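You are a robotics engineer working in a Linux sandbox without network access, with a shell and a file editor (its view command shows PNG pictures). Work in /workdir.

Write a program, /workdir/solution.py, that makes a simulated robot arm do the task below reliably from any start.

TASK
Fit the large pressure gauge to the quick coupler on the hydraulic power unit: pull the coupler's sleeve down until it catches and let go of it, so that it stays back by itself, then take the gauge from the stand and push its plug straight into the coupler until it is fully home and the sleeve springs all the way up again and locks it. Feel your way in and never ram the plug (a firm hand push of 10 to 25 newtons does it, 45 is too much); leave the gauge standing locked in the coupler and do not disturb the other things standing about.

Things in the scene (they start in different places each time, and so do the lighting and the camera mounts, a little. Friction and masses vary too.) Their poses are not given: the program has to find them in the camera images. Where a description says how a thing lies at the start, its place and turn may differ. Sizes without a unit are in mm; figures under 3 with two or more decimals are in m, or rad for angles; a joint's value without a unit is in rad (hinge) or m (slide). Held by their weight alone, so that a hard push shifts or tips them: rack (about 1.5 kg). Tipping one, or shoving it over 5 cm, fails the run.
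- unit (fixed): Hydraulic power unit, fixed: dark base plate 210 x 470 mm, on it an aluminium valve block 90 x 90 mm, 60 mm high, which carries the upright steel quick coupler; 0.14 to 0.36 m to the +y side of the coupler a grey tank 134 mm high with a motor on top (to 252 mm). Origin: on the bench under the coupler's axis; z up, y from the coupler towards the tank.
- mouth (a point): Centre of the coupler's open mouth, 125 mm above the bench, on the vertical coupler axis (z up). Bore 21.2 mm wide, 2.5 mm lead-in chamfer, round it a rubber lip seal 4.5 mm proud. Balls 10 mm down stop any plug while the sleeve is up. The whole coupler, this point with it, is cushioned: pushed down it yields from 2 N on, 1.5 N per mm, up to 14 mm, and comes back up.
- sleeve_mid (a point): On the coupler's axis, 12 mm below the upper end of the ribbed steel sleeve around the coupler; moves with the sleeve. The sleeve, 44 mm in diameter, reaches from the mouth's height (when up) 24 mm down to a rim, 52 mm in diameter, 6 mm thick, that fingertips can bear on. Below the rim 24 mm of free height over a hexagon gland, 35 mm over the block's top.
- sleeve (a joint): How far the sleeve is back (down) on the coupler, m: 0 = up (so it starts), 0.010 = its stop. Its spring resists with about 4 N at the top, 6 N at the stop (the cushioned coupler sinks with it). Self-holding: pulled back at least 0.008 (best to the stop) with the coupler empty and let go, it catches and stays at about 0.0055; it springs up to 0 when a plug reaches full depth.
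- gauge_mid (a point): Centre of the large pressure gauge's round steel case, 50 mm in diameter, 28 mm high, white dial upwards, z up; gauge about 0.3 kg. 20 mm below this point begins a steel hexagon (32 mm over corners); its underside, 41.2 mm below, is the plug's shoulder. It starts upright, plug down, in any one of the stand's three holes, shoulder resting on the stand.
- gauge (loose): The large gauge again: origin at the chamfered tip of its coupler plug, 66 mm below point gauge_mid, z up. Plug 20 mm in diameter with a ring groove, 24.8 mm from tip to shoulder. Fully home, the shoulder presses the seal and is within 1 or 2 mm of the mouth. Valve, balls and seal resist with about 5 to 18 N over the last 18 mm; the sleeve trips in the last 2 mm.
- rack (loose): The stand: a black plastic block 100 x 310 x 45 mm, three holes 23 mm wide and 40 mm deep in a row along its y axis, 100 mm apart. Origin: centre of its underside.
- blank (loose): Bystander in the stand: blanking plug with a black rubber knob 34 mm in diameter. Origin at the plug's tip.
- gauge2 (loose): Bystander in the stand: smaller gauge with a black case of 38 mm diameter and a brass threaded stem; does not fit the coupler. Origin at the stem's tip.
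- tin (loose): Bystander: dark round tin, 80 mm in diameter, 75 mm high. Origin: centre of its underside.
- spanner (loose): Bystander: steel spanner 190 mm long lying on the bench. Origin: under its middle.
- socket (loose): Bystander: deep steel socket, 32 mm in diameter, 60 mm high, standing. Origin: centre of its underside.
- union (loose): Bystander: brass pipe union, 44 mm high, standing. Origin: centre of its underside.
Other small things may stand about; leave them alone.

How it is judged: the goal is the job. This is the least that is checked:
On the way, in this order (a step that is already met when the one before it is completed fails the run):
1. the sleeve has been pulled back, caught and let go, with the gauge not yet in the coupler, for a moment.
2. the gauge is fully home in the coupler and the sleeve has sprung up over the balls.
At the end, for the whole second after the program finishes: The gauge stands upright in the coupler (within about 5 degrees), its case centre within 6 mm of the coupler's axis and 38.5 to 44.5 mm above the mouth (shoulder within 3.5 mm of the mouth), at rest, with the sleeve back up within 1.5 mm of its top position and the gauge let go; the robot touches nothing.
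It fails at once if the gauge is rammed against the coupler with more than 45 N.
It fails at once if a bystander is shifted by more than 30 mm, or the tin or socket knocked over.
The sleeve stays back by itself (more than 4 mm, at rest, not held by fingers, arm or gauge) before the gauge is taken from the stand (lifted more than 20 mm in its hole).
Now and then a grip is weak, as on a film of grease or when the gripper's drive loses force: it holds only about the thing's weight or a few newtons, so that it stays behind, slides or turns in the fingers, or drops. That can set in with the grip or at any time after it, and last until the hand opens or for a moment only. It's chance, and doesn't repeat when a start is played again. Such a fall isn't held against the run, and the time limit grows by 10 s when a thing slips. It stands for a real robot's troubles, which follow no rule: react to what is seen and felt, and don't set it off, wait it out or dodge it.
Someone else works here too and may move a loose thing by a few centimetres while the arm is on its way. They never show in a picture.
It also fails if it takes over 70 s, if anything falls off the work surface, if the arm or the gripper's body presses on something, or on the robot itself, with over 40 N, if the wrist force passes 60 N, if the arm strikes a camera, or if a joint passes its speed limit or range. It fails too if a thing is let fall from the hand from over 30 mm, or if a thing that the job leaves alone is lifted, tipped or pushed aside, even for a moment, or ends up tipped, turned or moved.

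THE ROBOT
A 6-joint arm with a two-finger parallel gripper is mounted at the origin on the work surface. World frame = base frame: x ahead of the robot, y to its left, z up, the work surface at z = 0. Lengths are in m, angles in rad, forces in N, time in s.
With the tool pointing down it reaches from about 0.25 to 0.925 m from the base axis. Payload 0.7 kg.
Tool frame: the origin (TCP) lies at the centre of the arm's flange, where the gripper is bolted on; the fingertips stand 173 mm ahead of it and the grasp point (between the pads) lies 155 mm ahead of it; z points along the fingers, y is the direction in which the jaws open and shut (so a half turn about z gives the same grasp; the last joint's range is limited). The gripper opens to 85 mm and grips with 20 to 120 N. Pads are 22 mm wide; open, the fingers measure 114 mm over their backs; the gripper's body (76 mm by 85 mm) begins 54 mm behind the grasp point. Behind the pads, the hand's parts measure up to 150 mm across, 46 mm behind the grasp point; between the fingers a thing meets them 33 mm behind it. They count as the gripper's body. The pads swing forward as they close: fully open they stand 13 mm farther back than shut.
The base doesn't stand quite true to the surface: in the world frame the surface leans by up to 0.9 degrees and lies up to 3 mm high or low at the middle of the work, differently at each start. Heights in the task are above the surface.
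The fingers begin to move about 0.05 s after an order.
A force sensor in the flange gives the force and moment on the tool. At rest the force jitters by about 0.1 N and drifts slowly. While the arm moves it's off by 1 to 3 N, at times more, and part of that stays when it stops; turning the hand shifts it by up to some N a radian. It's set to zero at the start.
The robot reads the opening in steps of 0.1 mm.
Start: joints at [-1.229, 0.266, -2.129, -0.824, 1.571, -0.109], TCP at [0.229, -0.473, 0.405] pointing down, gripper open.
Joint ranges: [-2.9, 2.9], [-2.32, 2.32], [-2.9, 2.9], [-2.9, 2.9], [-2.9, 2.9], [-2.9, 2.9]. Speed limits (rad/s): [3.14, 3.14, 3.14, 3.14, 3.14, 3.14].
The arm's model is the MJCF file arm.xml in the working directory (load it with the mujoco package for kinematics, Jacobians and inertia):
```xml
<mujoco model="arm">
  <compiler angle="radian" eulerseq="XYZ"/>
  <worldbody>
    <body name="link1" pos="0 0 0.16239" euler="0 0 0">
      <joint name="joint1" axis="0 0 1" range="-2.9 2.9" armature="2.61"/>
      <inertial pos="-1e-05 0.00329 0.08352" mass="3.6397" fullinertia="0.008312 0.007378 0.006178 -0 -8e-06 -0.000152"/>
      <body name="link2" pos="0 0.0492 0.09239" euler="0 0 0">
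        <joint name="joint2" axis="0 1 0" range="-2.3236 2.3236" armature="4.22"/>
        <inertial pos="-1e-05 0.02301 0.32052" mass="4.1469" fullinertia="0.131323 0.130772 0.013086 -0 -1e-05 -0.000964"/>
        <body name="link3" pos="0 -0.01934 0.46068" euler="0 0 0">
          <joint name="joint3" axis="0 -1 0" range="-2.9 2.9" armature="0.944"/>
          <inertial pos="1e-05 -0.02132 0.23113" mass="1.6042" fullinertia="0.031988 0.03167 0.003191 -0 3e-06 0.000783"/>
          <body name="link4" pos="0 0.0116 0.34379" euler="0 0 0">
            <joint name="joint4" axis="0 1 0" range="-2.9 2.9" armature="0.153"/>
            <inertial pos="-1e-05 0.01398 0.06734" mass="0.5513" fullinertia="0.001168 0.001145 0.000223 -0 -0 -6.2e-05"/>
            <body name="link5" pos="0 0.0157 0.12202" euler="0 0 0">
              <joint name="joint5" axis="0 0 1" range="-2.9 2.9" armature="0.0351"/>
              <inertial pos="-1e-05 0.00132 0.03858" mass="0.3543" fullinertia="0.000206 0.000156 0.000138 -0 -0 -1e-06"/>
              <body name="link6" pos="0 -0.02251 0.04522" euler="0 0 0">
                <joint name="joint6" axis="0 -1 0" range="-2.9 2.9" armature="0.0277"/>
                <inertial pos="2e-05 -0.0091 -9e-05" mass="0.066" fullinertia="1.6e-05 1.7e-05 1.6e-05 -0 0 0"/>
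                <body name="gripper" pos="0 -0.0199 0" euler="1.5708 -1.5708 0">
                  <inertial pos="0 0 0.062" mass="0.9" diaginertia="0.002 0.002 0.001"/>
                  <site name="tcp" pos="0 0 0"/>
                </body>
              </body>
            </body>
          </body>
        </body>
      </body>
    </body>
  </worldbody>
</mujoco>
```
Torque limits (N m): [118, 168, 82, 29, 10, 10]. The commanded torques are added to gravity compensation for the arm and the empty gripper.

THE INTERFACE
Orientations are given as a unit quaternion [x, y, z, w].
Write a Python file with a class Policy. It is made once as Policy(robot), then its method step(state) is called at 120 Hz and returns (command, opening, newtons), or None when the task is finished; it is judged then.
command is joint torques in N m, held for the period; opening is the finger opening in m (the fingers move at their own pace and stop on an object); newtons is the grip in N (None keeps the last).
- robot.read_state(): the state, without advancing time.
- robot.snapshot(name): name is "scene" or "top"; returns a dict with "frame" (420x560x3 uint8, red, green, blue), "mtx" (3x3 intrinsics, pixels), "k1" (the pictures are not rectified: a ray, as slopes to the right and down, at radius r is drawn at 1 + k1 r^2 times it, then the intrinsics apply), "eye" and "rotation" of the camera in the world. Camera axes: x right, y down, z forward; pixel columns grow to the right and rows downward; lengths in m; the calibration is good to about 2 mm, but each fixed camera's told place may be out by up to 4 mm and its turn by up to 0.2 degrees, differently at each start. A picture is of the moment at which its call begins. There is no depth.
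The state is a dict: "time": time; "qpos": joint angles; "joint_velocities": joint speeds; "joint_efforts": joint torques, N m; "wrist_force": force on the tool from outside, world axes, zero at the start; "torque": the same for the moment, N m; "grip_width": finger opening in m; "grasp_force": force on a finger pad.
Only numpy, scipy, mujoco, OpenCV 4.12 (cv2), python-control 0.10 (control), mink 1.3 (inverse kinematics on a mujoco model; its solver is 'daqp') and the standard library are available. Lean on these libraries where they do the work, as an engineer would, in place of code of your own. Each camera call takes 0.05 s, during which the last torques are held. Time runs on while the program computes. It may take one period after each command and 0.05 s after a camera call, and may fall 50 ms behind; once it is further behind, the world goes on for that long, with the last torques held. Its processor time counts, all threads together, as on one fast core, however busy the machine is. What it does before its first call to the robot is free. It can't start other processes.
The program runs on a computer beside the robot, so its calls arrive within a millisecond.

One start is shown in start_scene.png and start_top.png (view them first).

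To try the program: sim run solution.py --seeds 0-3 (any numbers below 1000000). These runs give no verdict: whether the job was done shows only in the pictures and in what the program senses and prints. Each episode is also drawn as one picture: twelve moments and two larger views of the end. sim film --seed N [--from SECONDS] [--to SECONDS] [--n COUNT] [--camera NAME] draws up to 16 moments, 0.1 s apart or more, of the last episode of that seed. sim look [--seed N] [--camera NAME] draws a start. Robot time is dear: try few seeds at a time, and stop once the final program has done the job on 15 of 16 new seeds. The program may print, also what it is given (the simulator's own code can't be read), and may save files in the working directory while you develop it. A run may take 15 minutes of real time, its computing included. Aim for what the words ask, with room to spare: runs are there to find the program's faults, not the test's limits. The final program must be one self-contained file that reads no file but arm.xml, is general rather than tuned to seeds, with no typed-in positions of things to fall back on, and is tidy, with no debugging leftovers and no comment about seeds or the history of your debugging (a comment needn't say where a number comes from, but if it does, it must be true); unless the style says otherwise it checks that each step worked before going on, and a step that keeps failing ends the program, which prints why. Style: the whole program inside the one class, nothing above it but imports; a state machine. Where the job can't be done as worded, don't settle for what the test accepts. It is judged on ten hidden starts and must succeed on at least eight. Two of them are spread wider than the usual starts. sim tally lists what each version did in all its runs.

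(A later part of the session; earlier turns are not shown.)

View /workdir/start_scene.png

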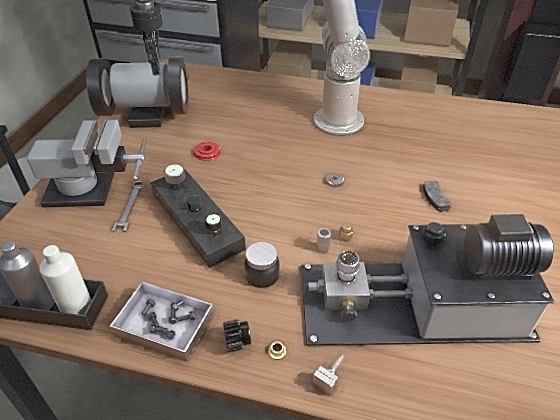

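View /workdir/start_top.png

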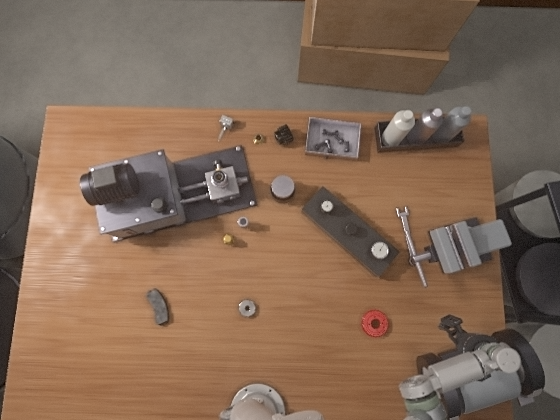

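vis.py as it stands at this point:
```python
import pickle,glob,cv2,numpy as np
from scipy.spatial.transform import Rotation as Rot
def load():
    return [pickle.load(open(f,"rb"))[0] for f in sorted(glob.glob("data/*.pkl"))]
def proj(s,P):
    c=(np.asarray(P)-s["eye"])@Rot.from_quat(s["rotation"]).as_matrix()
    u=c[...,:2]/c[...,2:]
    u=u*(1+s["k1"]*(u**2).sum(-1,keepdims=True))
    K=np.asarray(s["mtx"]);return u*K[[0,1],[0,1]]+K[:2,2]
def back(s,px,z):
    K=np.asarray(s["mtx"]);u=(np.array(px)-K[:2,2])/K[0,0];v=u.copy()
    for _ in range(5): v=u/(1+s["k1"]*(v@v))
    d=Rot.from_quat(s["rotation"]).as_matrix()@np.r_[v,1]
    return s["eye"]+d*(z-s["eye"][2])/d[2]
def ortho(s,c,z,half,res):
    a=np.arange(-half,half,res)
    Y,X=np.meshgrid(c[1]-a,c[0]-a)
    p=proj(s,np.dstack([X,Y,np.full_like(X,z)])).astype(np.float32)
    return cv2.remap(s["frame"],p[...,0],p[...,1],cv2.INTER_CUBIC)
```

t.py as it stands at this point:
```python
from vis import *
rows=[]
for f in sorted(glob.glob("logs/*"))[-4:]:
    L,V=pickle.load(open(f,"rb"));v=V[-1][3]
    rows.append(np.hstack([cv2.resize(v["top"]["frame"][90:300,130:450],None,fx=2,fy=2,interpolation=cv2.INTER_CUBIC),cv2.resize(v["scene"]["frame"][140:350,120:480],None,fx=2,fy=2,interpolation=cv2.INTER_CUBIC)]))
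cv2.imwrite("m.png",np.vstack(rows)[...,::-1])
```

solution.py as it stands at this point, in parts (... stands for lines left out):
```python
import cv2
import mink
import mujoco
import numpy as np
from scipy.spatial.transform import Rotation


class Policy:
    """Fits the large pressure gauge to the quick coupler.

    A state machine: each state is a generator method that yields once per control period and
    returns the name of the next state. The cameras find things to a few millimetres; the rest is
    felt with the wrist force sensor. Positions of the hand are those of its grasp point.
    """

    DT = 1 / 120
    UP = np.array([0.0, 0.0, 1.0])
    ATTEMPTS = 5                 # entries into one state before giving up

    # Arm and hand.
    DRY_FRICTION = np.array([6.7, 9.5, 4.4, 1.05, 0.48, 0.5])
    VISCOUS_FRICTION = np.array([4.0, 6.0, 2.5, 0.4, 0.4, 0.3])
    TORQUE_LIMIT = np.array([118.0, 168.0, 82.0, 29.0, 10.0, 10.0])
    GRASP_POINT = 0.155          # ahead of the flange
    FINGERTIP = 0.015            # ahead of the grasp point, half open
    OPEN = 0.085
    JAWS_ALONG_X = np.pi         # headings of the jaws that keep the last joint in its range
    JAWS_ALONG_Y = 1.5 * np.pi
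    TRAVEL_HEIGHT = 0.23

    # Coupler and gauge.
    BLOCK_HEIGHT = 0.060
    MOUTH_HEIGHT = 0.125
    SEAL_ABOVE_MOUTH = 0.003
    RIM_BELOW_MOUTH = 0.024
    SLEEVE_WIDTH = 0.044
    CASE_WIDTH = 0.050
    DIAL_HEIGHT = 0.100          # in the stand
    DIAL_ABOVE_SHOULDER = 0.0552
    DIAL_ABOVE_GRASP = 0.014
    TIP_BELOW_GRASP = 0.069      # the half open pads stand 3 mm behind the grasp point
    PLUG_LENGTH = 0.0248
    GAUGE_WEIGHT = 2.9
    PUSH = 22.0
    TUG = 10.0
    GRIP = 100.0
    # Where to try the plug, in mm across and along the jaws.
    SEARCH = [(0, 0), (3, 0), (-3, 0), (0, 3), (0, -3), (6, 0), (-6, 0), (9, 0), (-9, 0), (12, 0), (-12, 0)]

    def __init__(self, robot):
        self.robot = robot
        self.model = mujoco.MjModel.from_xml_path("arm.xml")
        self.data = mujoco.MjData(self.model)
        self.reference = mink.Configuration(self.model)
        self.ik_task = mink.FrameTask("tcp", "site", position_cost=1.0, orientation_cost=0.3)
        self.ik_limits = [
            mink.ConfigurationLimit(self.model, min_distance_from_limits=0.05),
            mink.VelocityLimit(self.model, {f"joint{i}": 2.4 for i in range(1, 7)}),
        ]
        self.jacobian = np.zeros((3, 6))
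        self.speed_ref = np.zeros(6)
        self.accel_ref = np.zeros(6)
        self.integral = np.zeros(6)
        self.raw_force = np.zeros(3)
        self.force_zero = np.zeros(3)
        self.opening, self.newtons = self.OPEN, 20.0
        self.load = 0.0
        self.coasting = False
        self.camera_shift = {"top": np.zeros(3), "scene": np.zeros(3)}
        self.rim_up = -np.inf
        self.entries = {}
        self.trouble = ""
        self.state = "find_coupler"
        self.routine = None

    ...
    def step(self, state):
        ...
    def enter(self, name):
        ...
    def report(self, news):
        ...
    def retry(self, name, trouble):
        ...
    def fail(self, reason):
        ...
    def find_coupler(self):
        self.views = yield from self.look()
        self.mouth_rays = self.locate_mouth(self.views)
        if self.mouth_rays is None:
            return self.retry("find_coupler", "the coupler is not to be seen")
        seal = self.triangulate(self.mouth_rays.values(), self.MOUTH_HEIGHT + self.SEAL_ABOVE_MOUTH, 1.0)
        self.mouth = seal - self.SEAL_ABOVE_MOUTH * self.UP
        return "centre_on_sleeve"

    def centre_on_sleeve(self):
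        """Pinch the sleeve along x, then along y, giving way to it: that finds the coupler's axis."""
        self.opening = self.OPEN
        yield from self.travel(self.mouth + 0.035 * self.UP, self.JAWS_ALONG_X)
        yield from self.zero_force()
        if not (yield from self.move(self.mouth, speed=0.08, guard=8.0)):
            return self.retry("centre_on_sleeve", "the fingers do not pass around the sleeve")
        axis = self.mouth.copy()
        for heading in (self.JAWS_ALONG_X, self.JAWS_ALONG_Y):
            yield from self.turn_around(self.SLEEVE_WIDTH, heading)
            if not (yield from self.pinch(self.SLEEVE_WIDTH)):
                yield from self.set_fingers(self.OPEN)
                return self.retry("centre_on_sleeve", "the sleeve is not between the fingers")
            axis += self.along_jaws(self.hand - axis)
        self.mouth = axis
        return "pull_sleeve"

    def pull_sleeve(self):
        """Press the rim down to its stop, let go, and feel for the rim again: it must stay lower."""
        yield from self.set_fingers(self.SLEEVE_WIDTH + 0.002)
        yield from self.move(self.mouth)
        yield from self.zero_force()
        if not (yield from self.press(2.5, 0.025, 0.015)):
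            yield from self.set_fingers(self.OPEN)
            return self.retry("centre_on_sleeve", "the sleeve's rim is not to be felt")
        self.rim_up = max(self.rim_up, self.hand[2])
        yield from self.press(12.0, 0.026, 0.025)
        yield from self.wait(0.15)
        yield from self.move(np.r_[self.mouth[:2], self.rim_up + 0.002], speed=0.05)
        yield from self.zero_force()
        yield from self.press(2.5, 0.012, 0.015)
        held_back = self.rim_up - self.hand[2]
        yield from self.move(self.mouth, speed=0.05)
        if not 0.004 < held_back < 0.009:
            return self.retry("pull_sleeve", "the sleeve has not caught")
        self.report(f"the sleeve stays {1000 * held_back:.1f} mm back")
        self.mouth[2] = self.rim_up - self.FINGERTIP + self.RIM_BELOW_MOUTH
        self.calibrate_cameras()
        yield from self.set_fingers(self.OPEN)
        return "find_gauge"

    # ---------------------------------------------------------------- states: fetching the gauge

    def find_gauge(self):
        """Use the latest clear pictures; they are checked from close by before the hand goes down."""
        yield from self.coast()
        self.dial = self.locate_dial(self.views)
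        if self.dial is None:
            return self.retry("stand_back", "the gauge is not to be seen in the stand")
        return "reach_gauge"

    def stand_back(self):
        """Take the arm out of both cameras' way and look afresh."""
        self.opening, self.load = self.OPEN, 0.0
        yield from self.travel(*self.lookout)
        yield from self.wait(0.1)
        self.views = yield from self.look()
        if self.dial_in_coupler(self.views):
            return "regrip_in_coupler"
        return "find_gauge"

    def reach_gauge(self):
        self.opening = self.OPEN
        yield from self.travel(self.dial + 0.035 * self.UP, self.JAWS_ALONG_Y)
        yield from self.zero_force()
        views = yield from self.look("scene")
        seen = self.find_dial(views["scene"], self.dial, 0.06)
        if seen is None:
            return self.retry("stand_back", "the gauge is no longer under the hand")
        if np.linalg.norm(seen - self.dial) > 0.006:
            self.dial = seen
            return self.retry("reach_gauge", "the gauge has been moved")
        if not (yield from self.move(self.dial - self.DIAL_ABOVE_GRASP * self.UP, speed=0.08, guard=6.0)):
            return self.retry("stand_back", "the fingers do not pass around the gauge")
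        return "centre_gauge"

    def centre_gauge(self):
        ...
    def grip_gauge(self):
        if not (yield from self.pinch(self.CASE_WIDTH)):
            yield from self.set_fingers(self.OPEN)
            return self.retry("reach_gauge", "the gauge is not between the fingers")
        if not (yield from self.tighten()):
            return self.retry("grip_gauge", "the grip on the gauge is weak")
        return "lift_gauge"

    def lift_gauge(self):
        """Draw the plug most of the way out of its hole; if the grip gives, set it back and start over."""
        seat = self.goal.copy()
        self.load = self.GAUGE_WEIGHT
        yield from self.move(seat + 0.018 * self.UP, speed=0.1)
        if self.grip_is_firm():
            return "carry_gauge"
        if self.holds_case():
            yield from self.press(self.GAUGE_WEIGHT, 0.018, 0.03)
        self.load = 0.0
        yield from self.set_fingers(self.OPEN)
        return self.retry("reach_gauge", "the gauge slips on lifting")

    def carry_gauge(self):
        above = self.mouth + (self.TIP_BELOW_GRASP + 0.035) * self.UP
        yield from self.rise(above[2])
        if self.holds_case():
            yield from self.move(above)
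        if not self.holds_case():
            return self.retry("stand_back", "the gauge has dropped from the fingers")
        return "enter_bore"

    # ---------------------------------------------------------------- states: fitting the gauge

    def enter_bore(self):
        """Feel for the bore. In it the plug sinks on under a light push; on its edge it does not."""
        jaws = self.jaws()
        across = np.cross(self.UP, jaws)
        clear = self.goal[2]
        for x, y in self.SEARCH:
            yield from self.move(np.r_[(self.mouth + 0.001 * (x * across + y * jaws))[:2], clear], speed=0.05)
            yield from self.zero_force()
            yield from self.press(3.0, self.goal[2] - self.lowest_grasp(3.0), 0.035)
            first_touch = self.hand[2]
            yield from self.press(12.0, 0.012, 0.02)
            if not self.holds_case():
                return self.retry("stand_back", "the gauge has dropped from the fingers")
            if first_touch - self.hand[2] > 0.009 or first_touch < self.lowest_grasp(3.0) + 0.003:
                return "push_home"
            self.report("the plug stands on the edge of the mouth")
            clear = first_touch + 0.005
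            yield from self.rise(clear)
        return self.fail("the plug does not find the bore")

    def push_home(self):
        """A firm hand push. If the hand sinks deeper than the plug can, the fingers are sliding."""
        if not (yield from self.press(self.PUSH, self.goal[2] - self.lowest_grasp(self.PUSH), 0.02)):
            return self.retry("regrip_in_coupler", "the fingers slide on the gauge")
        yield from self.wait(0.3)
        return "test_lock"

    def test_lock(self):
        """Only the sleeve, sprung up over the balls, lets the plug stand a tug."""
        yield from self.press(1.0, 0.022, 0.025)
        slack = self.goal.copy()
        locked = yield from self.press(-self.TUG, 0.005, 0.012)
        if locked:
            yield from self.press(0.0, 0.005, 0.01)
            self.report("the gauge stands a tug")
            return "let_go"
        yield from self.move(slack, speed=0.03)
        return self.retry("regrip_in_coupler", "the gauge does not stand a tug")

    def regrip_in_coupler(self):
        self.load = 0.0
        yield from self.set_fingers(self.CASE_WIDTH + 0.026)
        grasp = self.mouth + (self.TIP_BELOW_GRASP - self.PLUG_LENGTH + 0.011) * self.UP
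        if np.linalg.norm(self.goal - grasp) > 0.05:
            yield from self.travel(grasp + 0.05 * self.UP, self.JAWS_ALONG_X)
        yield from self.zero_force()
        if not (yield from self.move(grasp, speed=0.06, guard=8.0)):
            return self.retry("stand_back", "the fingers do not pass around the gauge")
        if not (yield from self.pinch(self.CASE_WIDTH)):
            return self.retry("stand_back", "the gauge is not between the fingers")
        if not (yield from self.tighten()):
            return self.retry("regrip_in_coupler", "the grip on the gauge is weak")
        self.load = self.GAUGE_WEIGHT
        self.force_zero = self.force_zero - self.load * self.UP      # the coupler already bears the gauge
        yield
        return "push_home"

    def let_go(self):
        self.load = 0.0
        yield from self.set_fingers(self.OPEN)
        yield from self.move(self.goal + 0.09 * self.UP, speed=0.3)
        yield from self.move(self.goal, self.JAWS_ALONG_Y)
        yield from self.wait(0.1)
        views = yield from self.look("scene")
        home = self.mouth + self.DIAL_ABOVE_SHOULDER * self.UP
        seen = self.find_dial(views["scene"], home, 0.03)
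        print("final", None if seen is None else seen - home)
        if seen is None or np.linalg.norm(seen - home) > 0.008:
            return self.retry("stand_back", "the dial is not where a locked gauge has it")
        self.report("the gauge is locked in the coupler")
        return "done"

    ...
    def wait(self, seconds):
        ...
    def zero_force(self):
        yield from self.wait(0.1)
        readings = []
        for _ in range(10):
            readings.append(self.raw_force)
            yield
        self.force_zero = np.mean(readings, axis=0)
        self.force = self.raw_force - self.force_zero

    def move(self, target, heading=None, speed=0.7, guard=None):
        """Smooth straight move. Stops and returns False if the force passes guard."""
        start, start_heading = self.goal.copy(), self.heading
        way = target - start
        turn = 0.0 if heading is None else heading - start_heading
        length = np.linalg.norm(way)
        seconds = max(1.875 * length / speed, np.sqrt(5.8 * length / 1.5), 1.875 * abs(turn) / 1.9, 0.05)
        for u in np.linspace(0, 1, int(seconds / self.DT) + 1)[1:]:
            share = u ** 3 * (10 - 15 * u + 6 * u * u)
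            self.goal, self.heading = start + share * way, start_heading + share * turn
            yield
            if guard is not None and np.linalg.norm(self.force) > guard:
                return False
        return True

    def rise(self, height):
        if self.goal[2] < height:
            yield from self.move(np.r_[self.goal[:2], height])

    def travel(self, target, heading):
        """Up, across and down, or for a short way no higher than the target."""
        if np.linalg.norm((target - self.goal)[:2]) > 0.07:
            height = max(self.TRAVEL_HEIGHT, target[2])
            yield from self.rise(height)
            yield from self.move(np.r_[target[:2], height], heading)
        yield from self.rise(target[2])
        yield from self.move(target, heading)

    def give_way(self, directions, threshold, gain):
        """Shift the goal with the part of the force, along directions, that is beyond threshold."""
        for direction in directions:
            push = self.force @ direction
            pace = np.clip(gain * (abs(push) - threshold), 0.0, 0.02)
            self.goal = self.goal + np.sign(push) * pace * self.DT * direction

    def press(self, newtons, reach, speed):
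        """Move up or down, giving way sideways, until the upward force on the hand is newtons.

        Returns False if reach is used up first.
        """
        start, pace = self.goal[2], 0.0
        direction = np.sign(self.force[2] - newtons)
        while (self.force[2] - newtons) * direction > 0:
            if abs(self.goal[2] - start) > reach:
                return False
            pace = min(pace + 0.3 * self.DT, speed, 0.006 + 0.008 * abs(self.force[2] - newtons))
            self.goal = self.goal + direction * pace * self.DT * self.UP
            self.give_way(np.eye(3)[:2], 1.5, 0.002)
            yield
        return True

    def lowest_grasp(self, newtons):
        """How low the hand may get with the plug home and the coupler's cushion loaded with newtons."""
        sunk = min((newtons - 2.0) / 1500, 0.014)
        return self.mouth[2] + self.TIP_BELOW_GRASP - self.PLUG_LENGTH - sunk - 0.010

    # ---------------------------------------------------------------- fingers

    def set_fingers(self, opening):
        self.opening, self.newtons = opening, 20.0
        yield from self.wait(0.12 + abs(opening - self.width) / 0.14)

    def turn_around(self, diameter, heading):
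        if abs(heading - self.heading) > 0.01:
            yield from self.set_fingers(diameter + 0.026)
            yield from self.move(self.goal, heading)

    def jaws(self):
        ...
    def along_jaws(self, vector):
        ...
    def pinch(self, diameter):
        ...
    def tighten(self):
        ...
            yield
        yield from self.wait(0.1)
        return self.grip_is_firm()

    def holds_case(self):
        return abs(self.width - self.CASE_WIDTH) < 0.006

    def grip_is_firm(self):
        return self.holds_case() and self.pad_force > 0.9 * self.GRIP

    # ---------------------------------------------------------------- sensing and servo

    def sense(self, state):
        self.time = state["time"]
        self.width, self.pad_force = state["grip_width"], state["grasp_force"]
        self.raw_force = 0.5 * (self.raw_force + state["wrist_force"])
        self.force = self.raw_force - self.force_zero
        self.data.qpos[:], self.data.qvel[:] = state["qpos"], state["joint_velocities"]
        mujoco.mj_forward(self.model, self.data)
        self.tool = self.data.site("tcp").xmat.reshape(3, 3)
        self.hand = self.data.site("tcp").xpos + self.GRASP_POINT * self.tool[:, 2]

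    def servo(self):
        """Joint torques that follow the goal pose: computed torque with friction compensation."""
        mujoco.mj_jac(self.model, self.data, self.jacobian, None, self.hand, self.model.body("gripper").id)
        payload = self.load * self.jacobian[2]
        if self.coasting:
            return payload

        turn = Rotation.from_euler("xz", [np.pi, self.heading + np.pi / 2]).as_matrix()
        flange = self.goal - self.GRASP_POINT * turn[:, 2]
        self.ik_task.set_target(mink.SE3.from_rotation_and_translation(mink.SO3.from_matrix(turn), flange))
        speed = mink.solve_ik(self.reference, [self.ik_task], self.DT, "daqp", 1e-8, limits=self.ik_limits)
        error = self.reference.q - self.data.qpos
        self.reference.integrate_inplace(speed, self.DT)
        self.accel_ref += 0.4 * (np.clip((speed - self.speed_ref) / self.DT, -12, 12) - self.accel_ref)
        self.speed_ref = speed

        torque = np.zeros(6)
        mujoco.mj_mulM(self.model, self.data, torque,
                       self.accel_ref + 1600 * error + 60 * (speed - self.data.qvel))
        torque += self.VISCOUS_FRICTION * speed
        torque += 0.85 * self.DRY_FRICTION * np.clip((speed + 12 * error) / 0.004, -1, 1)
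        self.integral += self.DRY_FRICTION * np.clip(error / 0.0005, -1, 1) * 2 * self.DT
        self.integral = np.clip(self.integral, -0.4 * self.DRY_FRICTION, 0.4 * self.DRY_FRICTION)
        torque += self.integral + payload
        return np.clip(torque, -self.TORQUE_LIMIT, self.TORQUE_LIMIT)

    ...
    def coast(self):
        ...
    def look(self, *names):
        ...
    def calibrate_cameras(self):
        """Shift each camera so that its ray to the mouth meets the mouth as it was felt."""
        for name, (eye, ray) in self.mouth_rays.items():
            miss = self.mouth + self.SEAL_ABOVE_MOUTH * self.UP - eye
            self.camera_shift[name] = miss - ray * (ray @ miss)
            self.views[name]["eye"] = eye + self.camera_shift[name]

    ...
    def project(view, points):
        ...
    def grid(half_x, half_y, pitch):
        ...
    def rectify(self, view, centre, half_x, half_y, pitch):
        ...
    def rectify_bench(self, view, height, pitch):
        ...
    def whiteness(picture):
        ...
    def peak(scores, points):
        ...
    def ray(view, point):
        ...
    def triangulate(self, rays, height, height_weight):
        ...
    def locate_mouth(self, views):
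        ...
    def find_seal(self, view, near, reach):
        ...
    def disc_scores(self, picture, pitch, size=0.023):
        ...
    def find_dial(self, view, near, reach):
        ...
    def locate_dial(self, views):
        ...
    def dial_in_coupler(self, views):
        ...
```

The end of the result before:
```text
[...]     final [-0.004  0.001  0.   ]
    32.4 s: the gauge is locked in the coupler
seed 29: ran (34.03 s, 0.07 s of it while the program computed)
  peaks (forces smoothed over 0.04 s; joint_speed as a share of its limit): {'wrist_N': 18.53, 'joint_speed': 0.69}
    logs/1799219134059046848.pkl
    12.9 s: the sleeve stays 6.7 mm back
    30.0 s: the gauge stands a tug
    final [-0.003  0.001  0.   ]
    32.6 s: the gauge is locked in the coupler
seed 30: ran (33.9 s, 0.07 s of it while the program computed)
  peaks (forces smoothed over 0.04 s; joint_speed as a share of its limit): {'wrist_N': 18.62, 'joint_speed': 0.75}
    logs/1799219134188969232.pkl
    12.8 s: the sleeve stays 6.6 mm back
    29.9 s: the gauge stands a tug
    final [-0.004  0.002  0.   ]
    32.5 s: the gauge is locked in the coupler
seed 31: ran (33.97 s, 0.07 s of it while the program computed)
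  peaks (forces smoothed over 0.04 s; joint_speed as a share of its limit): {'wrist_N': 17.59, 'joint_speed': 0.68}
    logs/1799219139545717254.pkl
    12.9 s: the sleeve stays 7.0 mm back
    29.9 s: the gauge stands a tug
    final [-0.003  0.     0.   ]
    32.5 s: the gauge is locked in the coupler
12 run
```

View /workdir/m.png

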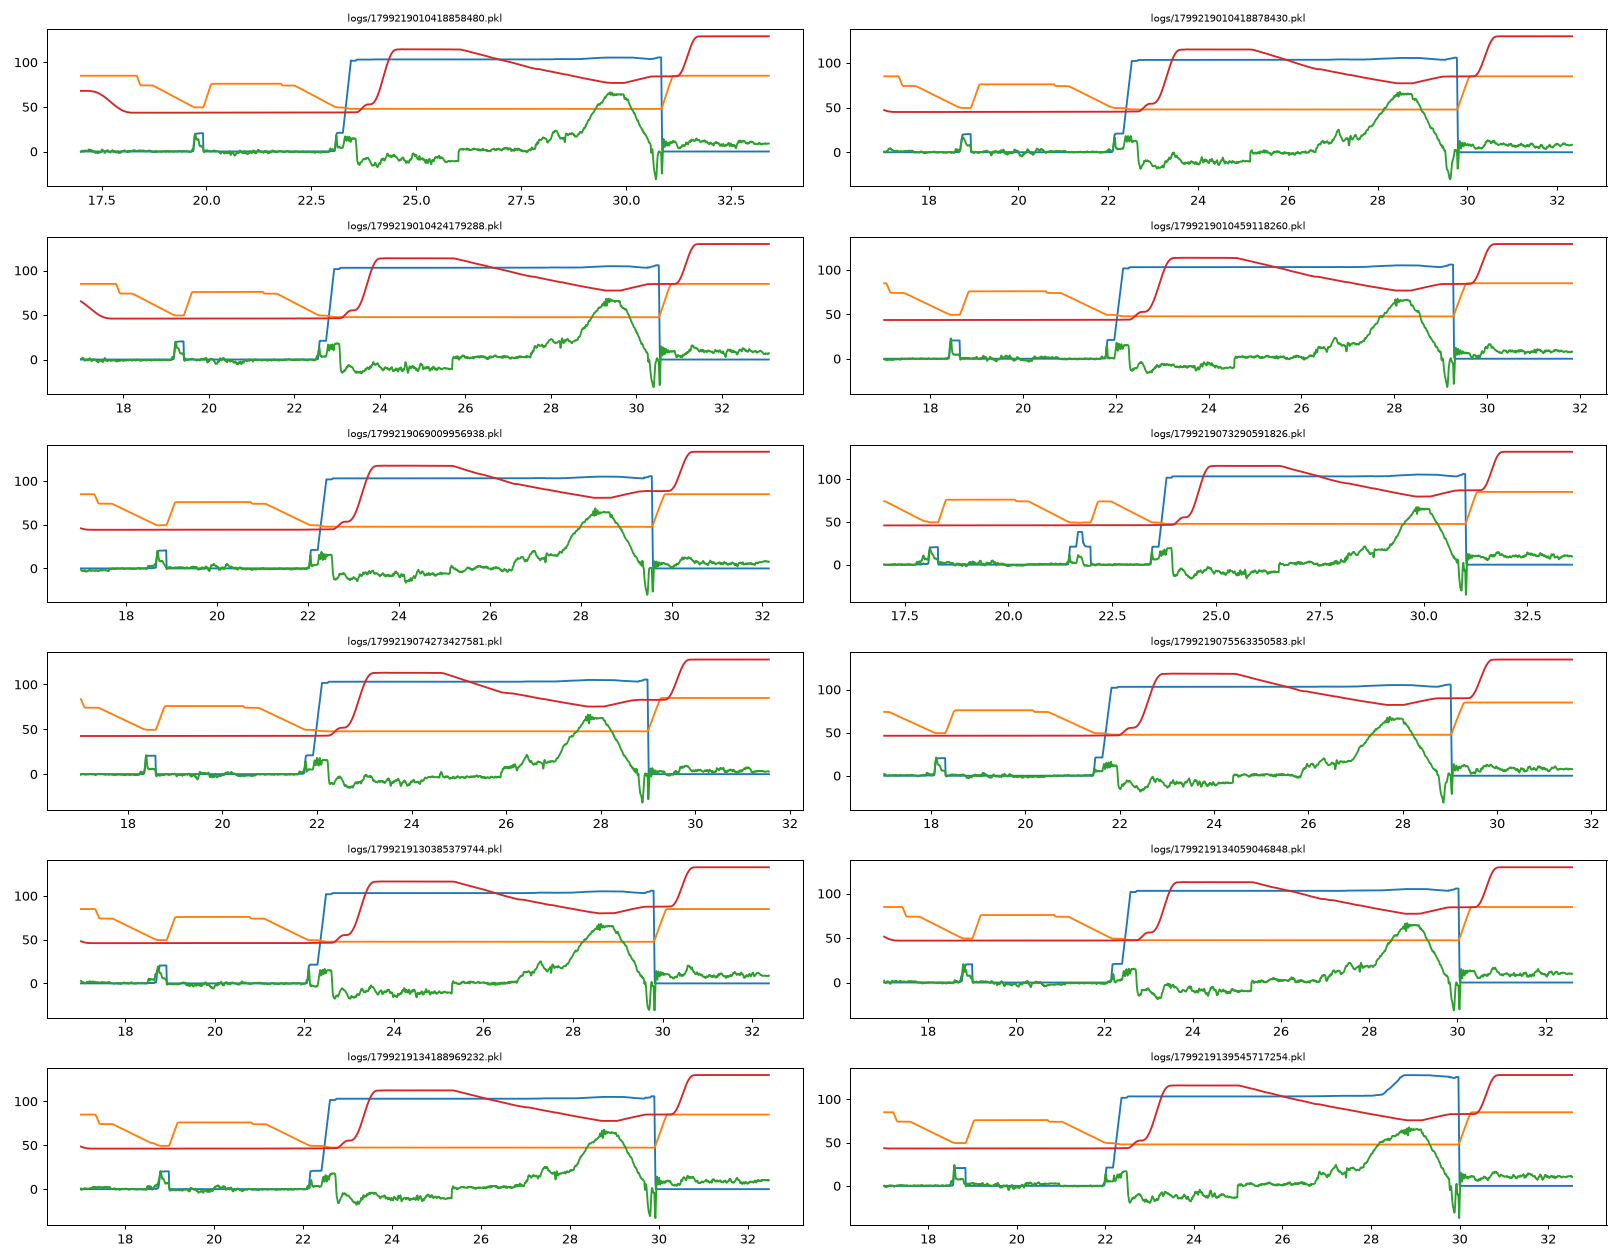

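```bash
cd /workdir; cat > t.py <<'E'
from vis import *
from solution import Policy
from scipy.optimize import minimize
import time
np.set_printoptions(precision=3,suppress=True)
p=Policy(None)
PARTS=[(.025,-.014,.014),(.009,-.02,-.014),(.015,-.0412,-.02),(.010,-.066,-.0412)]
ang=np.linspace(0,2*np.pi,16,endpoint=False)
BODY=np.array([[(r*np.cos(a),r*np.sin(a),z) for z in(z0,z1) for a in ang] for r,z0,z1 in PARTS])
def sil(v,pose,tilt,org,n=64):
    R=Rot.from_euler("yz",[tilt,pose[3]]).as_matrix()
    px=p.project(v,BODY@R.T+pose[:3]);m=np.zeros((n*3,n*3),np.uint8)
    for q in px: cv2.fillConvexPoly(m,cv2.convexHull(np.round(((q-org)*3+1)*8).astype(np.int32)),255,shift=3)
    return cv2.resize(m,(n,n),interpolation=cv2.INTER_AREA)/255
rows=[]
for f in sorted(glob.glob("droplogs/*")):
    L,V=pickle.load(open(f,"rb"));v0=V[0][3];v=V[-1][3];E={};t0=time.time()
    for n in v:
        a=v[n]["frame"].astype(np.float32);b=v0[n]["frame"].astype(np.float32)
        chroma=lambda im:(im[...,0]-im[...,2])/(im.sum(2)+30)
        a,b=[cv2.GaussianBlur(x,(0,0),.6) for x in(a,b)]
        greyer=(chroma(b)-chroma(a)-.02)/.05
        brighter=(p.whiteness(a)-p.whiteness(b)-15)/30
        E[n]=np.clip(np.maximum(greyer,brighter),0,1)
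    S=cv2.blur(E["top"],(15,15));i=np.unravel_index(S.argmax(),S.shape);c=back(v["top"],(i[1],i[0]),.025)
    org={n:np.round(p.project(v[n],c)).astype(int)-32 for n in v};W={n:E[n][org[n][1]:org[n][1]+64,org[n][0]:org[n][0]+64] for n in v}
    def cost(x,tilt):
        o=0
        for n in v:
            m=sil(v[n],x,tilt,org[n]);o+=(m*W[n]).sum()/(m.sum()+W[n].sum())
        return -o
    st=min((np.r_[c[:2]+.012*np.array([np.cos(y),np.sin(y)]),z,y] for y in np.arange(0,6.28,.3) for z in(.028,.05,.073)),key=lambda x:cost(x,1.27))
    r=minimize(cost,st,args=(1.27,),method="Nelder-Mead",options=dict(initial_simplex=st+np.r_[np.zeros((1,4)),np.diag([.006,.006,.006,.2])],maxfev=200,xatol=1e-4))
    st=np.r_[c[:2],.014,0]
    r2=minimize(cost,st,args=(np.pi,),method="Nelder-Mead",options=dict(initial_simplex=st+np.r_[np.zeros((1,4)),np.diag([.006,.006,.006,.2])],maxfev=200,xatol=1e-4))
    print(r.x,r.fun,r2.x,r2.fun,time.time()-t0);row=[]
    for n in v:
        im=cv2.resize(v[n]["frame"][org[n][1]:org[n][1]+64,org[n][0]:org[n][0]+64],(384,384),interpolation=cv2.INTER_CUBIC)
        m=cv2.resize(sil(v[n],r.x,1.27,org[n]),(384,384))>.5
        cv2.drawContours(im,cv2.findContours(m.astype(np.uint8),0,1)[0],-1,(0,255,0))
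        row+=[im,cv2.resize((W[n]*255).astype(np.uint8),(384,384),interpolation=0)[...,None].repeat(3,2)]
    rows.append(np.hstack(row))
cv2.imwrite("m.png",np.vstack(rows)[...,::-1])
E
python t.py
```

View /workdir/m.png

```text
[0.6   0.004 0.036 1.294] -0.9110852386553888 [ 0.599  0.     0.031 -0.617] -0.7301259844984729 0.10488295555114746
[0.528 0.078 0.034 4.754] -0.9077007985466182 [ 0.528  0.083  0.027 -0.257] -0.7115511952633666 0.09662747383117676
[ 0.642 -0.085  0.046  0.331] -0.7770549199253565 [ 0.637 -0.087  0.032  0.012] -0.8544082404810193 0.09791946411132812
[0.77  0.059 0.034 6.112] -0.8670520809247417 [ 0.761  0.059  0.023 -0.209] -0.8098857524030696 0.0936589241027832
```

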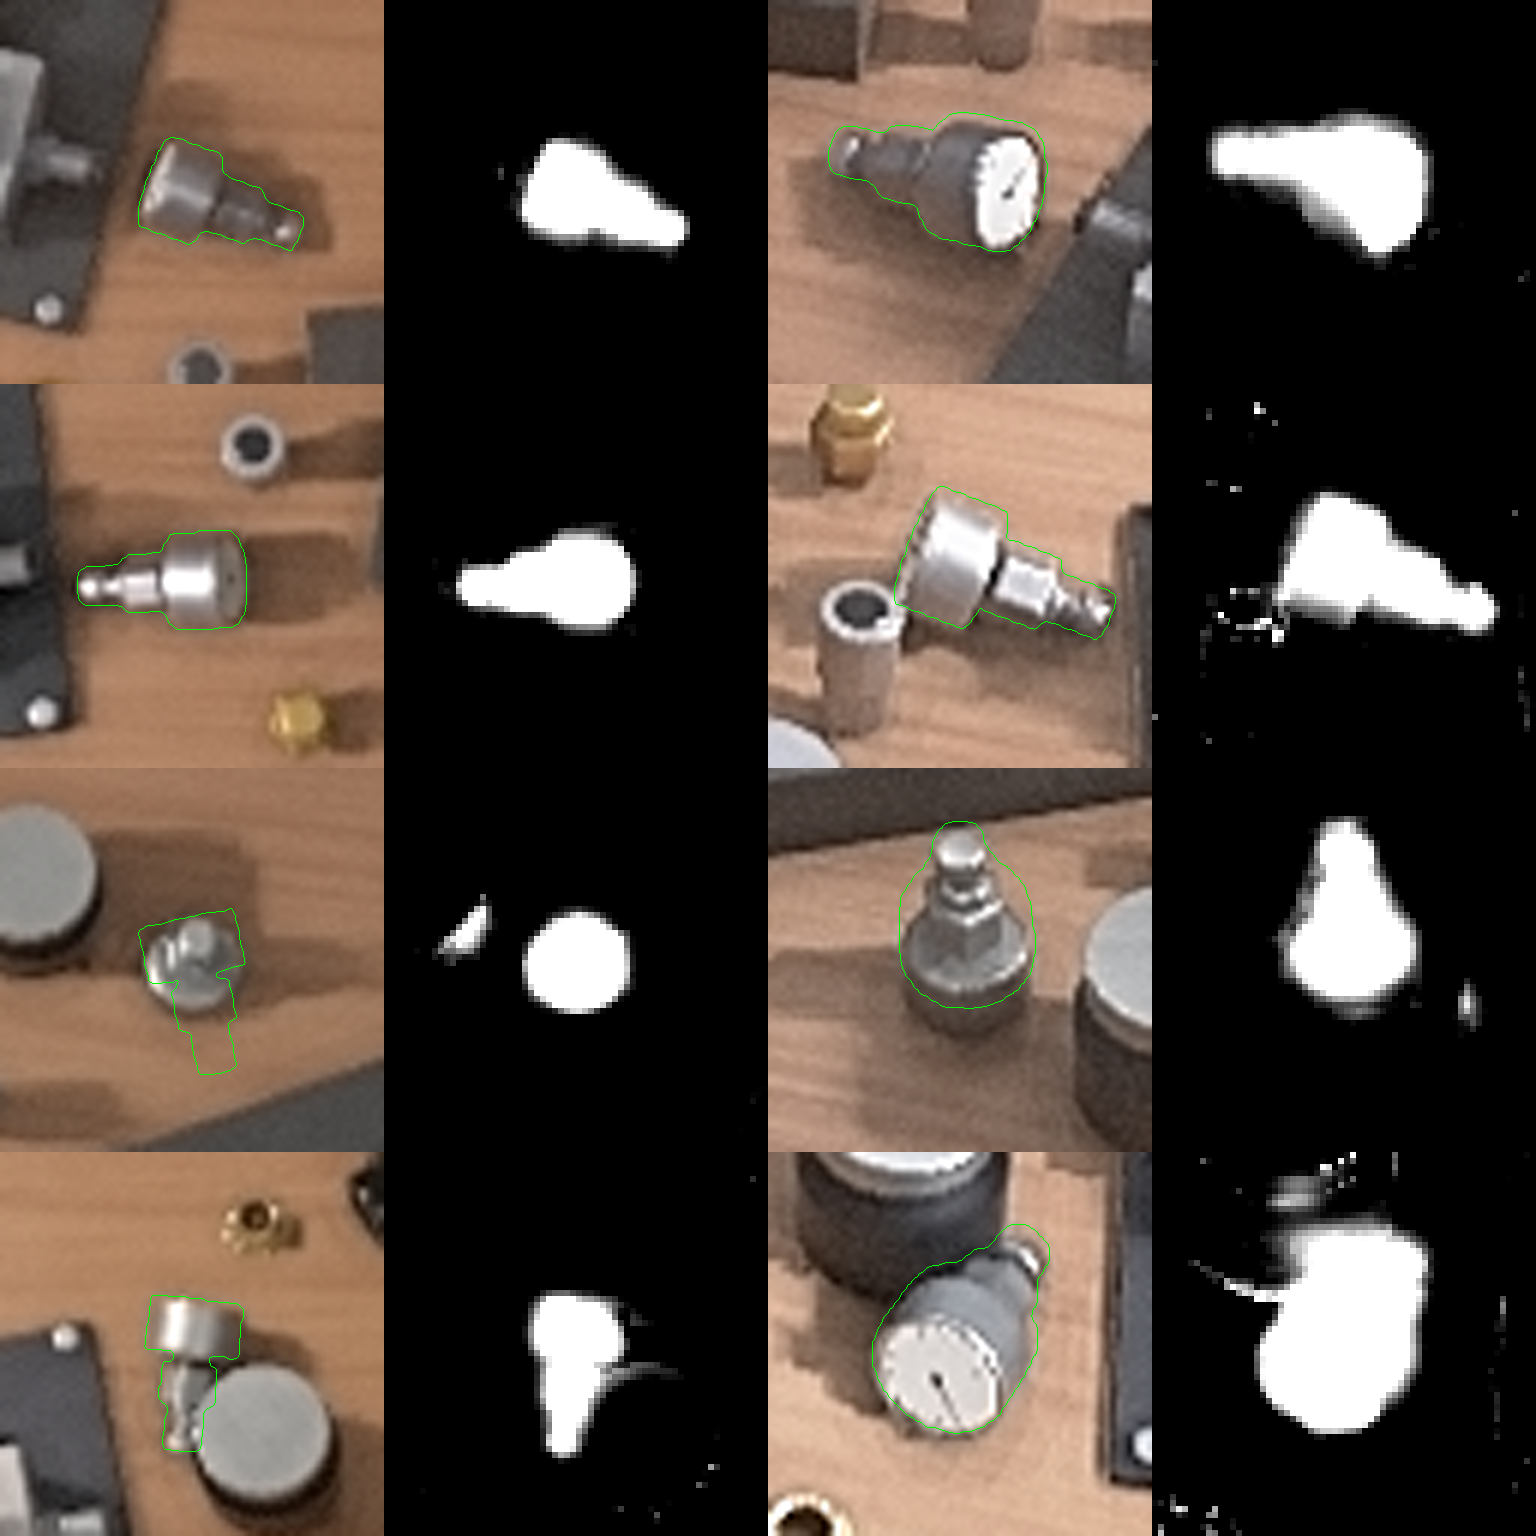

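```bash
cd /workdir; cat > t.py <<'E'
from vis import *
from solution import Policy
np.set_printoptions(precision=1,suppress=True,linewidth=160)
R=[]
for f in sorted(glob.glob("logs/*"))[-12:]:
    L,V=pickle.load(open(f,"rb"));p=Policy(None)
    ps=[l for l in L if l["state"]=="pull_sleeve"];i=next(k for k,l in enumerate(ps) if k>60 and l["force"][2]>2.5)
    mouth=np.r_[ps[-1]["goal"][:2],ps[i]["hand"][2]+.009]
    g=[l for l in L if l["state"]=="centre_gauge"][0]["hand"];h=[l for l in L if l["state"]=="let_go"][0]["hand"]
    out=[]
    for v,near in((V[1][3]["scene"],g+[0,0,.014]),(V[-1][3]["scene"],mouth+[0,0,.0552])):
        pic,pts=p.rectify(v,near,.064,.064,.001);c,s=p.peak(p.disc_scores(pic,.001),pts);out+=[s,p.disc_scores(pic,.001,.016)[np.linalg.norm(pts-c,axis=2)<.008].max()]
    tl=[l for l in L if l["state"]=="test_lock"];sl=next(l for l in tl if l["force"][2]<1)
    R.append(np.r_[mouth[2]*1e3,g[2]*1e3,(h-mouth)*1e3,(max(l["goal"][2] for l in tl)-sl["goal"][2])*1e3,max(l["force"][2] for l in L),out])
print(np.array(R));print(np.mean(R,0))
E
python t.py
```

```text
[[125.1  87.1   0.5   0.   43.2   1.2  22.1  81.7  62.3  82.9  62.9]
 [125.8  90.1  -0.2   0.2  43.6   1.4  22.4  72.3  52.5  58.7  41. ]
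 [123.4  91.9  -0.1   0.2  46.1   1.2  22.8  69.2  51.1  81.7  69. ]
 [123.1  87.2   0.1  -0.1  45.1   1.2  22.5  77.5  53.1  54.1  35.9]
 [131.1  88.5  -0.4   0.1  45.9   1.3  22.9  79.6  59.2  73.9  51.7]
 [126.6  91.7   0.5   0.6  46.9   1.   22.4  80.7  62.5  78.1  56.8]
 [122.   85.1   0.1   0.1  43.8   1.4  22.2  77.1  64.4  82.6  60.1]
 [132.5  92.7  -0.5  -0.2  47.1   1.3  22.7  64.9  45.6  57.   38.4]
 [128.7  92.   -0.2  -0.1  46.5   1.   22.7  81.5  61.5  74.8  50.4]
 [121.7  94.2   0.    0.9  47.5   1.2  22.2  71.8  57.9  72.3  49. ]
 [120.9  92.3  -0.4   0.2  49.1   1.2  22.6  88.4  66.3  90.9  68.6]
 [127.7  86.3   0.1   0.2  38.    1.1  22.5  69.7  51.8  67.   45.8]]
[125.7  89.9  -0.    0.2  45.2   1.2  22.5  76.2  57.3  72.8  52.5]
```

```bash
cd /workdir; cp solution.py v1.py; python - <<'E'
s=open("solution.py").read()
def rep(a,b,n=1):
    global s
    assert s.count(a)==n,(a,s.count(a)); s=s.replace(a,b)
def block(a,b,new):
    global s
    i=s.index(a);j=s.index(b,i);s=s[:i]+new+s[j:]
rep("from scipy.spatial","from scipy.optimize import minimize\nfrom scipy.spatial")
rep('''felt with the wrist force sensor. Positions of the hand are those of its grasp point.
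''','''felt with the wrist force sensor. The hand's pose is its grasp point, the heading of the line
    along which the jaws move, and its lean from the vertical about that line.
''')
block("    SEAL_ABOVE_MOUTH =","    def __init__",'''    SEAL_ABOVE_MOUTH = 0.001     # where its dark ring appears in the pictures
    RIM_BELOW_MOUTH = 0.024
    SLEEVE_WIDTH = 0.044
    CASE_WIDTH = 0.050
    DIAL_HEIGHT = 0.100          # in the stand
    DIAL_ABOVE_SHOULDER = 0.0552
    DIAL_ABOVE_GRASP = 0.014
    TIP_BELOW_GRASP = 0.067
    PLUG_LENGTH = 0.0248
    # The gauge as cylinders about the case centre: radius, lower end, upper end.
    GAUGE_SHAPE = [(0.025, -0.014, 0.014), (0.009, -0.020, -0.014), (0.015, -0.041, -0.020), (0.010, -0.066, -0.041)]
    LYING_TILT = 1.28            # of its axis from the vertical, resting on case and plug
    PICK_UP_LEAN = 0.35

    # Forces.
    GAUGE_WEIGHT = 2.9
    PUSH = 22.0
    TUG = 10.0
    GRIP = 100.0

    # Where to try the plug, in mm across and along the jaws.
    SEARCH = [(0, 0), (4, 0), (-4, 0), (8, 0), (-8, 0), (0, 4), (0, -4), (12, 0), (-12, 0)]

''')
rep('''        self.load = 0.0
        self.coasting''','''        self.lean = 0.0
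        self.load = 0.0
        self.grip_gave = False
        self.coasting''')
rep('''        self.views = yield from self.look()
        self.mouth_rays = self.locate_mouth(self.views)''','''        self.first_views = yield from self.look()
        self.mouth_rays = self.locate_mouth(self.first_views)''')
rep('self.views[name]["eye"]','self.first_views[name]["eye"]')
block("    def find_gauge(self)","    def reach_gauge",'''    def find_gauge(self):
        """Use the first pictures, which the arm is clear of; reach_gauge checks from close by."""
        yield from self.coast()
        self.dial = self.locate_dial(self.first_views)
        if self.dial is None:
            return self.retry("stand_back", "the gauge is not to be seen in the stand")
        return "reach_gauge"

    def stand_back(self):
        """Take the arm out of both cameras' way and see where the gauge has got to."""
        yield from self.release(self.OPEN)
        yield from self.travel(*self.lookout)
        yield from self.wait(0.1)
        views = yield from self.look()
        if self.dial_in_coupler(views):
            return "regrip_in_coupler"
        self.dial = self.locate_dial(views)
        if self.dial is not None:
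            return "reach_gauge"
        self.fallen = self.locate_fallen_gauge(views)
        if self.fallen is not None:
            return "pick_up_fallen_gauge"
        return self.retry("stand_back", "the gauge is nowhere to be seen")

''')
block("    def lift_gauge(self)","    # ---------------------------------------------------------------- states: fitting",'''    def lift_gauge(self):
        """Draw the plug most of the way out of its hole; if the grip gives, set it back and start over."""
        self.load = self.GAUGE_WEIGHT
        yield from self.move(self.goal + 0.018 * self.UP, speed=0.1)
        if not self.grip_gave:
            self.upright = self.heading, 0.0
            return "carry_gauge"
        if self.holds_case():
            yield from self.press(2.0, 0.018, 0.03)
        yield from self.release(self.OPEN)
        return self.retry("reach_gauge", "the gauge slips on lifting")

    def pick_up_fallen_gauge(self):
        """Grip the lying gauge across its case. It comes upright with the hand leaning to -y, off the tank."""
        centre, azimuth, tilt = self.fallen
        if tilt > 1.8:
            return self.fail("the gauge has fallen onto its dial and cannot be turned over")
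        if not 0.27 < np.linalg.norm(centre[:2]) < 0.85:
            return self.fail("the gauge has fallen out of reach")
        first_heading = np.arctan2(centre[1], centre[0]) + np.pi
        half_turns, rest = divmod(azimuth + np.pi / 2 - first_heading, np.pi)
        side = -1 if half_turns % 2 else 1
        self.upright = self.JAWS_ALONG_Y - side * np.pi / 2, side * (self.PICK_UP_LEAN - tilt)

        self.opening = self.CASE_WIDTH + 0.024
        yield from self.travel(centre + 0.11 * self.UP, first_heading + rest, side * self.PICK_UP_LEAN)
        yield from self.zero_force()
        if not (yield from self.move(centre, speed=0.08, guard=6.0)):
            return self.retry("stand_back", "there is no room for the hand around the fallen gauge")
        if not (yield from self.pinch(self.CASE_WIDTH)):
            return self.retry("stand_back", "the fallen gauge is not between the fingers")
        if not (yield from self.tighten()):
            return self.retry("stand_back", "the grip on the gauge is weak")
        self.load = self.GAUGE_WEIGHT
        return "carry_gauge"

    def carry_gauge(self):
        above = self.mouth + (self.TIP_BELOW_GRASP + 0.035) * self.UP
        yield from self.rise(above[2])
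        if self.holds_case():
            yield from self.move(above, *self.upright)
        if not self.holds_case():
            return self.retry("stand_back", "the gauge has dropped from the fingers")
        return "enter_bore"

''')
block("    def enter_bore(self)","    def test_lock",'''    def enter_bore(self):
        """Feel for the bore. In it the plug sinks on under a light push; on its edge it does not."""
        across = np.cross(self.UP, self.jaws())
        clear = self.goal[2]
        inside = self.mouth[2] + self.TIP_BELOW_GRASP - 0.014
        for x, y in self.SEARCH:
            spot = self.mouth + 0.001 * (x * across + y * self.jaws())
            yield from self.move(np.r_[spot[:2], clear], speed=0.05)
            yield from self.zero_force()
            touched = yield from self.press(3.0, clear - inside, 0.035, self.holds_case)
            first_touch = self.hand[2]
            blocked = touched and (yield from self.press(12.0, 0.014, 0.02, self.holds_case))
            if not self.holds_case():
                return self.retry("stand_back", "the gauge has dropped from the fingers")
            if not blocked or self.hand[2] < inside - 0.006:
                return "push_home"
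            self.report("the plug stands on the edge of the mouth")
            clear = first_touch + 0.005
            yield from self.move(np.r_[self.goal[:2], clear], speed=0.05)
        return self.fail("the plug does not find the bore")

    def push_home(self):
        """A firm hand push, ended early if the grip gives or the hand sinks deeper than the plug can."""
        lowest = self.mouth[2] + self.TIP_BELOW_GRASP - self.PLUG_LENGTH - self.CUSHION_TRAVEL - 0.009
        if not (yield from self.press(self.PUSH, self.goal[2] - lowest, 0.02, lambda: not self.grip_gave)):
            return self.retry("regrip_in_coupler", "the fingers slide on the gauge")
        yield from self.wait(0.3)
        return "test_lock"

''')
rep("    SLEEVE_WIDTH =","    CUSHION_TRAVEL = 0.014\n    SLEEVE_WIDTH =")
block("    def regrip_in_coupler","        yield from self.zero_force()",'''    def regrip_in_coupler(self):
        yield from self.release(self.CASE_WIDTH + 0.026)
        grasp = self.mouth + (self.TIP_BELOW_GRASP - self.PLUG_LENGTH + 0.012) * self.UP
        if self.lean or np.linalg.norm(self.goal - grasp) > 0.05:
            yield from self.travel(grasp + 0.06 * self.UP, self.JAWS_ALONG_X)
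''')
rep('''bears the gauge
        yield
''','''bears the gauge
''')
block("    def let_go","        yield from self.wait(0.1)",'''    def let_go(self):
        yield from self.release(self.OPEN)
        yield from self.rise(self.goal[2] + 0.09)
        yield from self.move(self.goal, self.JAWS_ALONG_Y, 0.0)
''')
rep("np.linalg.norm(seen - home) > 0.008","np.linalg.norm(seen - home) > 0.010")
rep("        self.force = self.raw_force - self.force_zero\n\n    def move","\n    def move")
rep("        self.force = self.raw_force - self.force_zero\n",'''        # Pad force sags when the grip is weak, and changes as the case slides along the pads.
        self.grip_gave |= not 0.9 * self.GRIP < self.pad_force < 1.25 * self.GRIP
''')
rep("    def sense(self, state):",'''    @property
    def force(self):
        return self.raw_force - self.force_zero

    def sense(self, state):''')
block("    def move(self","    def rise",'''    def move(self, target, heading=None, lean=None, speed=0.7, guard=None):
        """Smooth straight move. Stops and returns False if the force passes guard."""
        start, angles = self.goal.copy(), np.array([self.heading, self.lean])
        end_angles = np.array([self.heading if heading is None else heading, self.lean if lean is None else lean])
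        way, turn = target - start, end_angles - angles
        length = np.linalg.norm(way)
        seconds = max(1.875 * length / speed, np.sqrt(5.8 * length / 1.5), abs(turn).sum(), 0.05)
        for u in np.linspace(0, 1, int(seconds / self.DT) + 1)[1:]:
            share = u ** 3 * (10 - 15 * u + 6 * u * u)
            self.goal = start + share * way
            self.heading, self.lean = (1 - share) * angles + share * end_angles
            yield
            if guard is not None and np.linalg.norm(self.force) > guard:
                return False
        return True

''')
block("    def travel(self","    def give_way",'''    def travel(self, target, heading, lean=0.0):
        """Up, across and down, or for a short way no higher than the target."""
        if np.linalg.norm((target - self.goal)[:2]) > 0.07:
            height = max(self.TRAVEL_HEIGHT, target[2])
            yield from self.rise(height)
            yield from self.move(np.r_[target[:2], height], heading, lean)
        yield from self.rise(target[2])
        yield from self.move(target, heading, lean)

''')
rep("def press(self, newtons, reach, speed):","def press(self, newtons, reach, speed, all_well=lambda: True):")
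rep("Returns False if reach is used up first.","Returns False if reach is used up, or all_well() turns false, first.")
rep("if abs(self.goal[2] - start) > reach:","if abs(self.goal[2] - start) > reach or not all_well():")
block("    def lowest_grasp","    # ---------------------------------------------------------------- fingers","")
rep("    def turn_around",'''    def release(self, opening):
        self.load = 0.0
        yield from self.set_fingers(opening)

    def turn_around''')
rep('''        yield from self.wait(0.1)
        return self.grip_is_firm()''','''        yield from self.wait(0.1)
        self.grip_gave = False
        yield
        return self.holds_case() and not self.grip_gave''')
block("    def grip_is_firm","    # ---------------------------------------------------------------- sensing","")
rep('''Rotation.from_euler("xz", [np.pi, self.heading + np.pi / 2])''','''Rotation.from_euler("yxz", [self.lean, np.pi, self.heading + np.pi / 2])''')
s+='''
    def new_steel(self, before, after):
        """How surely each pixel shows steel that was not there before: greyer or whiter, unlike a shadow."""
        before, after = (cv2.GaussianBlur(view["frame"].astype(np.float32), (0, 0), 0.6) for view in (before, after))
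        warm_before, warm_after = ((p[..., 0] - p[..., 2]) / (p.sum(axis=2) + 30) for p in (before, after))
        greyer = (warm_before - warm_after - 0.02) / 0.05
        whiter = (self.whiteness(after) - self.whiteness(before) - 15) / 30
        return np.clip(np.maximum(greyer, whiter), 0, 1)

    def outline_misfit(self, pose, windows):
        """Minus the overlap (0 to 1) of the gauge's outline at pose (x, y, z, azimuth, tilt) with the new steel."""
        turns = np.linspace(0, 2 * np.pi, 16, endpoint=False)
        parts = np.array([[(r * c, r * s, z) for z in ends for c, s in zip(np.cos(turns), np.sin(turns))]
                          for r, *ends in self.GAUGE_SHAPE])
        parts = parts @ Rotation.from_euler("yz", [pose[4], pose[3]]).as_matrix().T + pose[:3]
        overlaps = []
        for view, corner, steel in windows:
            fine = np.zeros(3 * np.array(steel.shape), np.uint8)
            for part in 3 * (self.project(view, parts) - corner) + 1:
                cv2.fillConvexPoly(fine, cv2.convexHull(np.round(8 * part).astype(np.int32)), 255, shift=3)
            outline = cv2.resize(fine, steel.shape, interpolation=cv2.INTER_AREA) / 255
            overlaps.append(2 * (outline * steel).sum() / (outline.sum() + steel.sum() + 1))
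        return -np.mean(overlaps)

    def locate_fallen_gauge(self, views):
        """Case centre, and azimuth and tilt of the axis, from fitting the gauge's outline in both views."""
        steel = {name: self.new_steel(self.first_views[name], view) for name, view in views.items()}
        blobs, points = self.rectify_bench({**views["top"], "frame": steel["top"]}, 0.03, 0.003)
        blobs = cv2.blur(blobs, (15, 15))
        fits = []
        for _ in range(3):
            blob, _ = self.peak(blobs, points)
            blobs[np.linalg.norm(points - blob, axis=2) < 0.07] = 0
            windows = []
            for name, view in views.items():
                middle = np.round(self.project(view, blob + 0.02 * self.UP))
                windows.append((view, middle - 32, cv2.getRectSubPix(steel[name], (65, 65), middle.tolist())))
            lying = [np.r_[blob[0] + 0.012 * np.cos(a), blob[1] + 0.012 * np.sin(a), z, a, self.LYING_TILT]
                     for a in np.arange(0, 2 * np.pi, 0.3) for z in (0.03, 0.05, 0.075)]
            on_dial = np.r_[blob[:2], 0.02, 0.0, np.pi]
            for start in (min(lying, key=lambda pose: self.outline_misfit(pose, windows)), on_dial):
                simplex = start + np.vstack([np.zeros(5), np.diag([0.006, 0.006, 0.006, 0.2, 0.1])])
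                fits.append(minimize(self.outline_misfit, start, (windows,), "Nelder-Mead",
                                     options={"initial_simplex": simplex, "maxfev": 200}))
        best = min(fits, key=lambda fit: fit.fun)
        print("fit", best.x, best.fun)
        if best.fun > -0.7:
            return None
        azimuth, tilt = best.x[3:]
        if abs(tilt - self.LYING_TILT) < 0.15:
            tilt = self.LYING_TILT
        # The underside mirrors the bench and is missed, so the fit comes out a little high.
        return best.x[:3] - 0.004 * self.UP, azimuth, tilt
'''
open("solution.py","w").write(s)
E
cat > t.py <<'E'
from vis import *
from solution import Policy
import time,mujoco
np.set_printoptions(precision=3,suppress=True,linewidth=150)
for f in sorted(glob.glob("droplogs/*")):
    L,V=pickle.load(open(f,"rb"));p=Policy(None);p.first_views=V[0][3];t=time.time();print(p.locate_fallen_gauge(V[-1][3]),time.time()-t)
# joint ranges over the pick-up, on my own model
worst=np.zeros(6);wv=0;low=9
for c in ([.4,-.3],[.75,-.2],[.45,.1],[.75,.15]):
  for mouth in ([.45,.1],[.68,.33]):
    for az in np.arange(0,6.28,.8):
        class P(Policy):
            def find_coupler(s):
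                s.mouth=np.r_[mouth,.125];s.fallen=np.r_[c,.028],az,1.28
                yield
                return "pick_up_fallen_gauge"
            def pinch(s,d): yield;return True
            def tighten(s): yield;return True
            def enter_bore(s):
                ax=s.tool@s.ax
                assert ax[2]>.9995,ax
                yield from s.move(s.goal-[0,0,.07]);yield from s.rise(.26);yield from s.move(s.goal,s.JAWS_ALONG_Y,0.);return "done"
            def carry_gauge(s):
                yield from s.wait(.1)
                s.ax=s.tool.T@[np.sin(1.28)*np.cos(az),np.sin(1.28)*np.sin(az),np.cos(1.28)]
                return (yield from super().carry_gauge())
        p=P(None);q=np.array([-1.229, 0.266, -2.129, -0.824, 1.571, -0.109])
        while p.step(dict(time=0,qpos=q,joint_velocities=np.zeros(6),wrist_force=np.zeros(3),grip_width=.05,grasp_force=100)):
            q=p.reference.q;worst=np.maximum(worst,abs(q));wv=max(wv,abs(p.speed_ref).max());low=min(low,p.data.xpos[3:7,2].min())
print(worst,wv,low)
E
python t.py
```

```text
fit [0.601 0.004 0.037 1.279 1.256] -0.9102940722021531
(array([0.601, 0.004, 0.033]), np.float64(1.2786420055741323), 1.28) 0.38269710540771484
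fit [0.528 0.077 0.033 4.754 1.28 ] -0.9060842385008385
(array([0.528, 0.077, 0.029]), np.float64(4.754068869381125), 1.28) 0.3603687286376953
fit [ 0.636 -0.087  0.031 -0.165  3.184] -0.8525082097414313
(array([ 0.636, -0.087,  0.027]), np.float64(-0.1648525516334857), np.float64(3.1835653416981744)) 0.3536067008972168
fit [0.77  0.059 0.033 6.112 1.342] -0.8702481153326331
(array([0.77 , 0.059, 0.029]), np.float64(6.11241249391858), 1.28) 0.36256957054138184
[1.229 1.145 2.672 2.494 2.483 1.982] 2.033672166192986 0.15610453752104958
```

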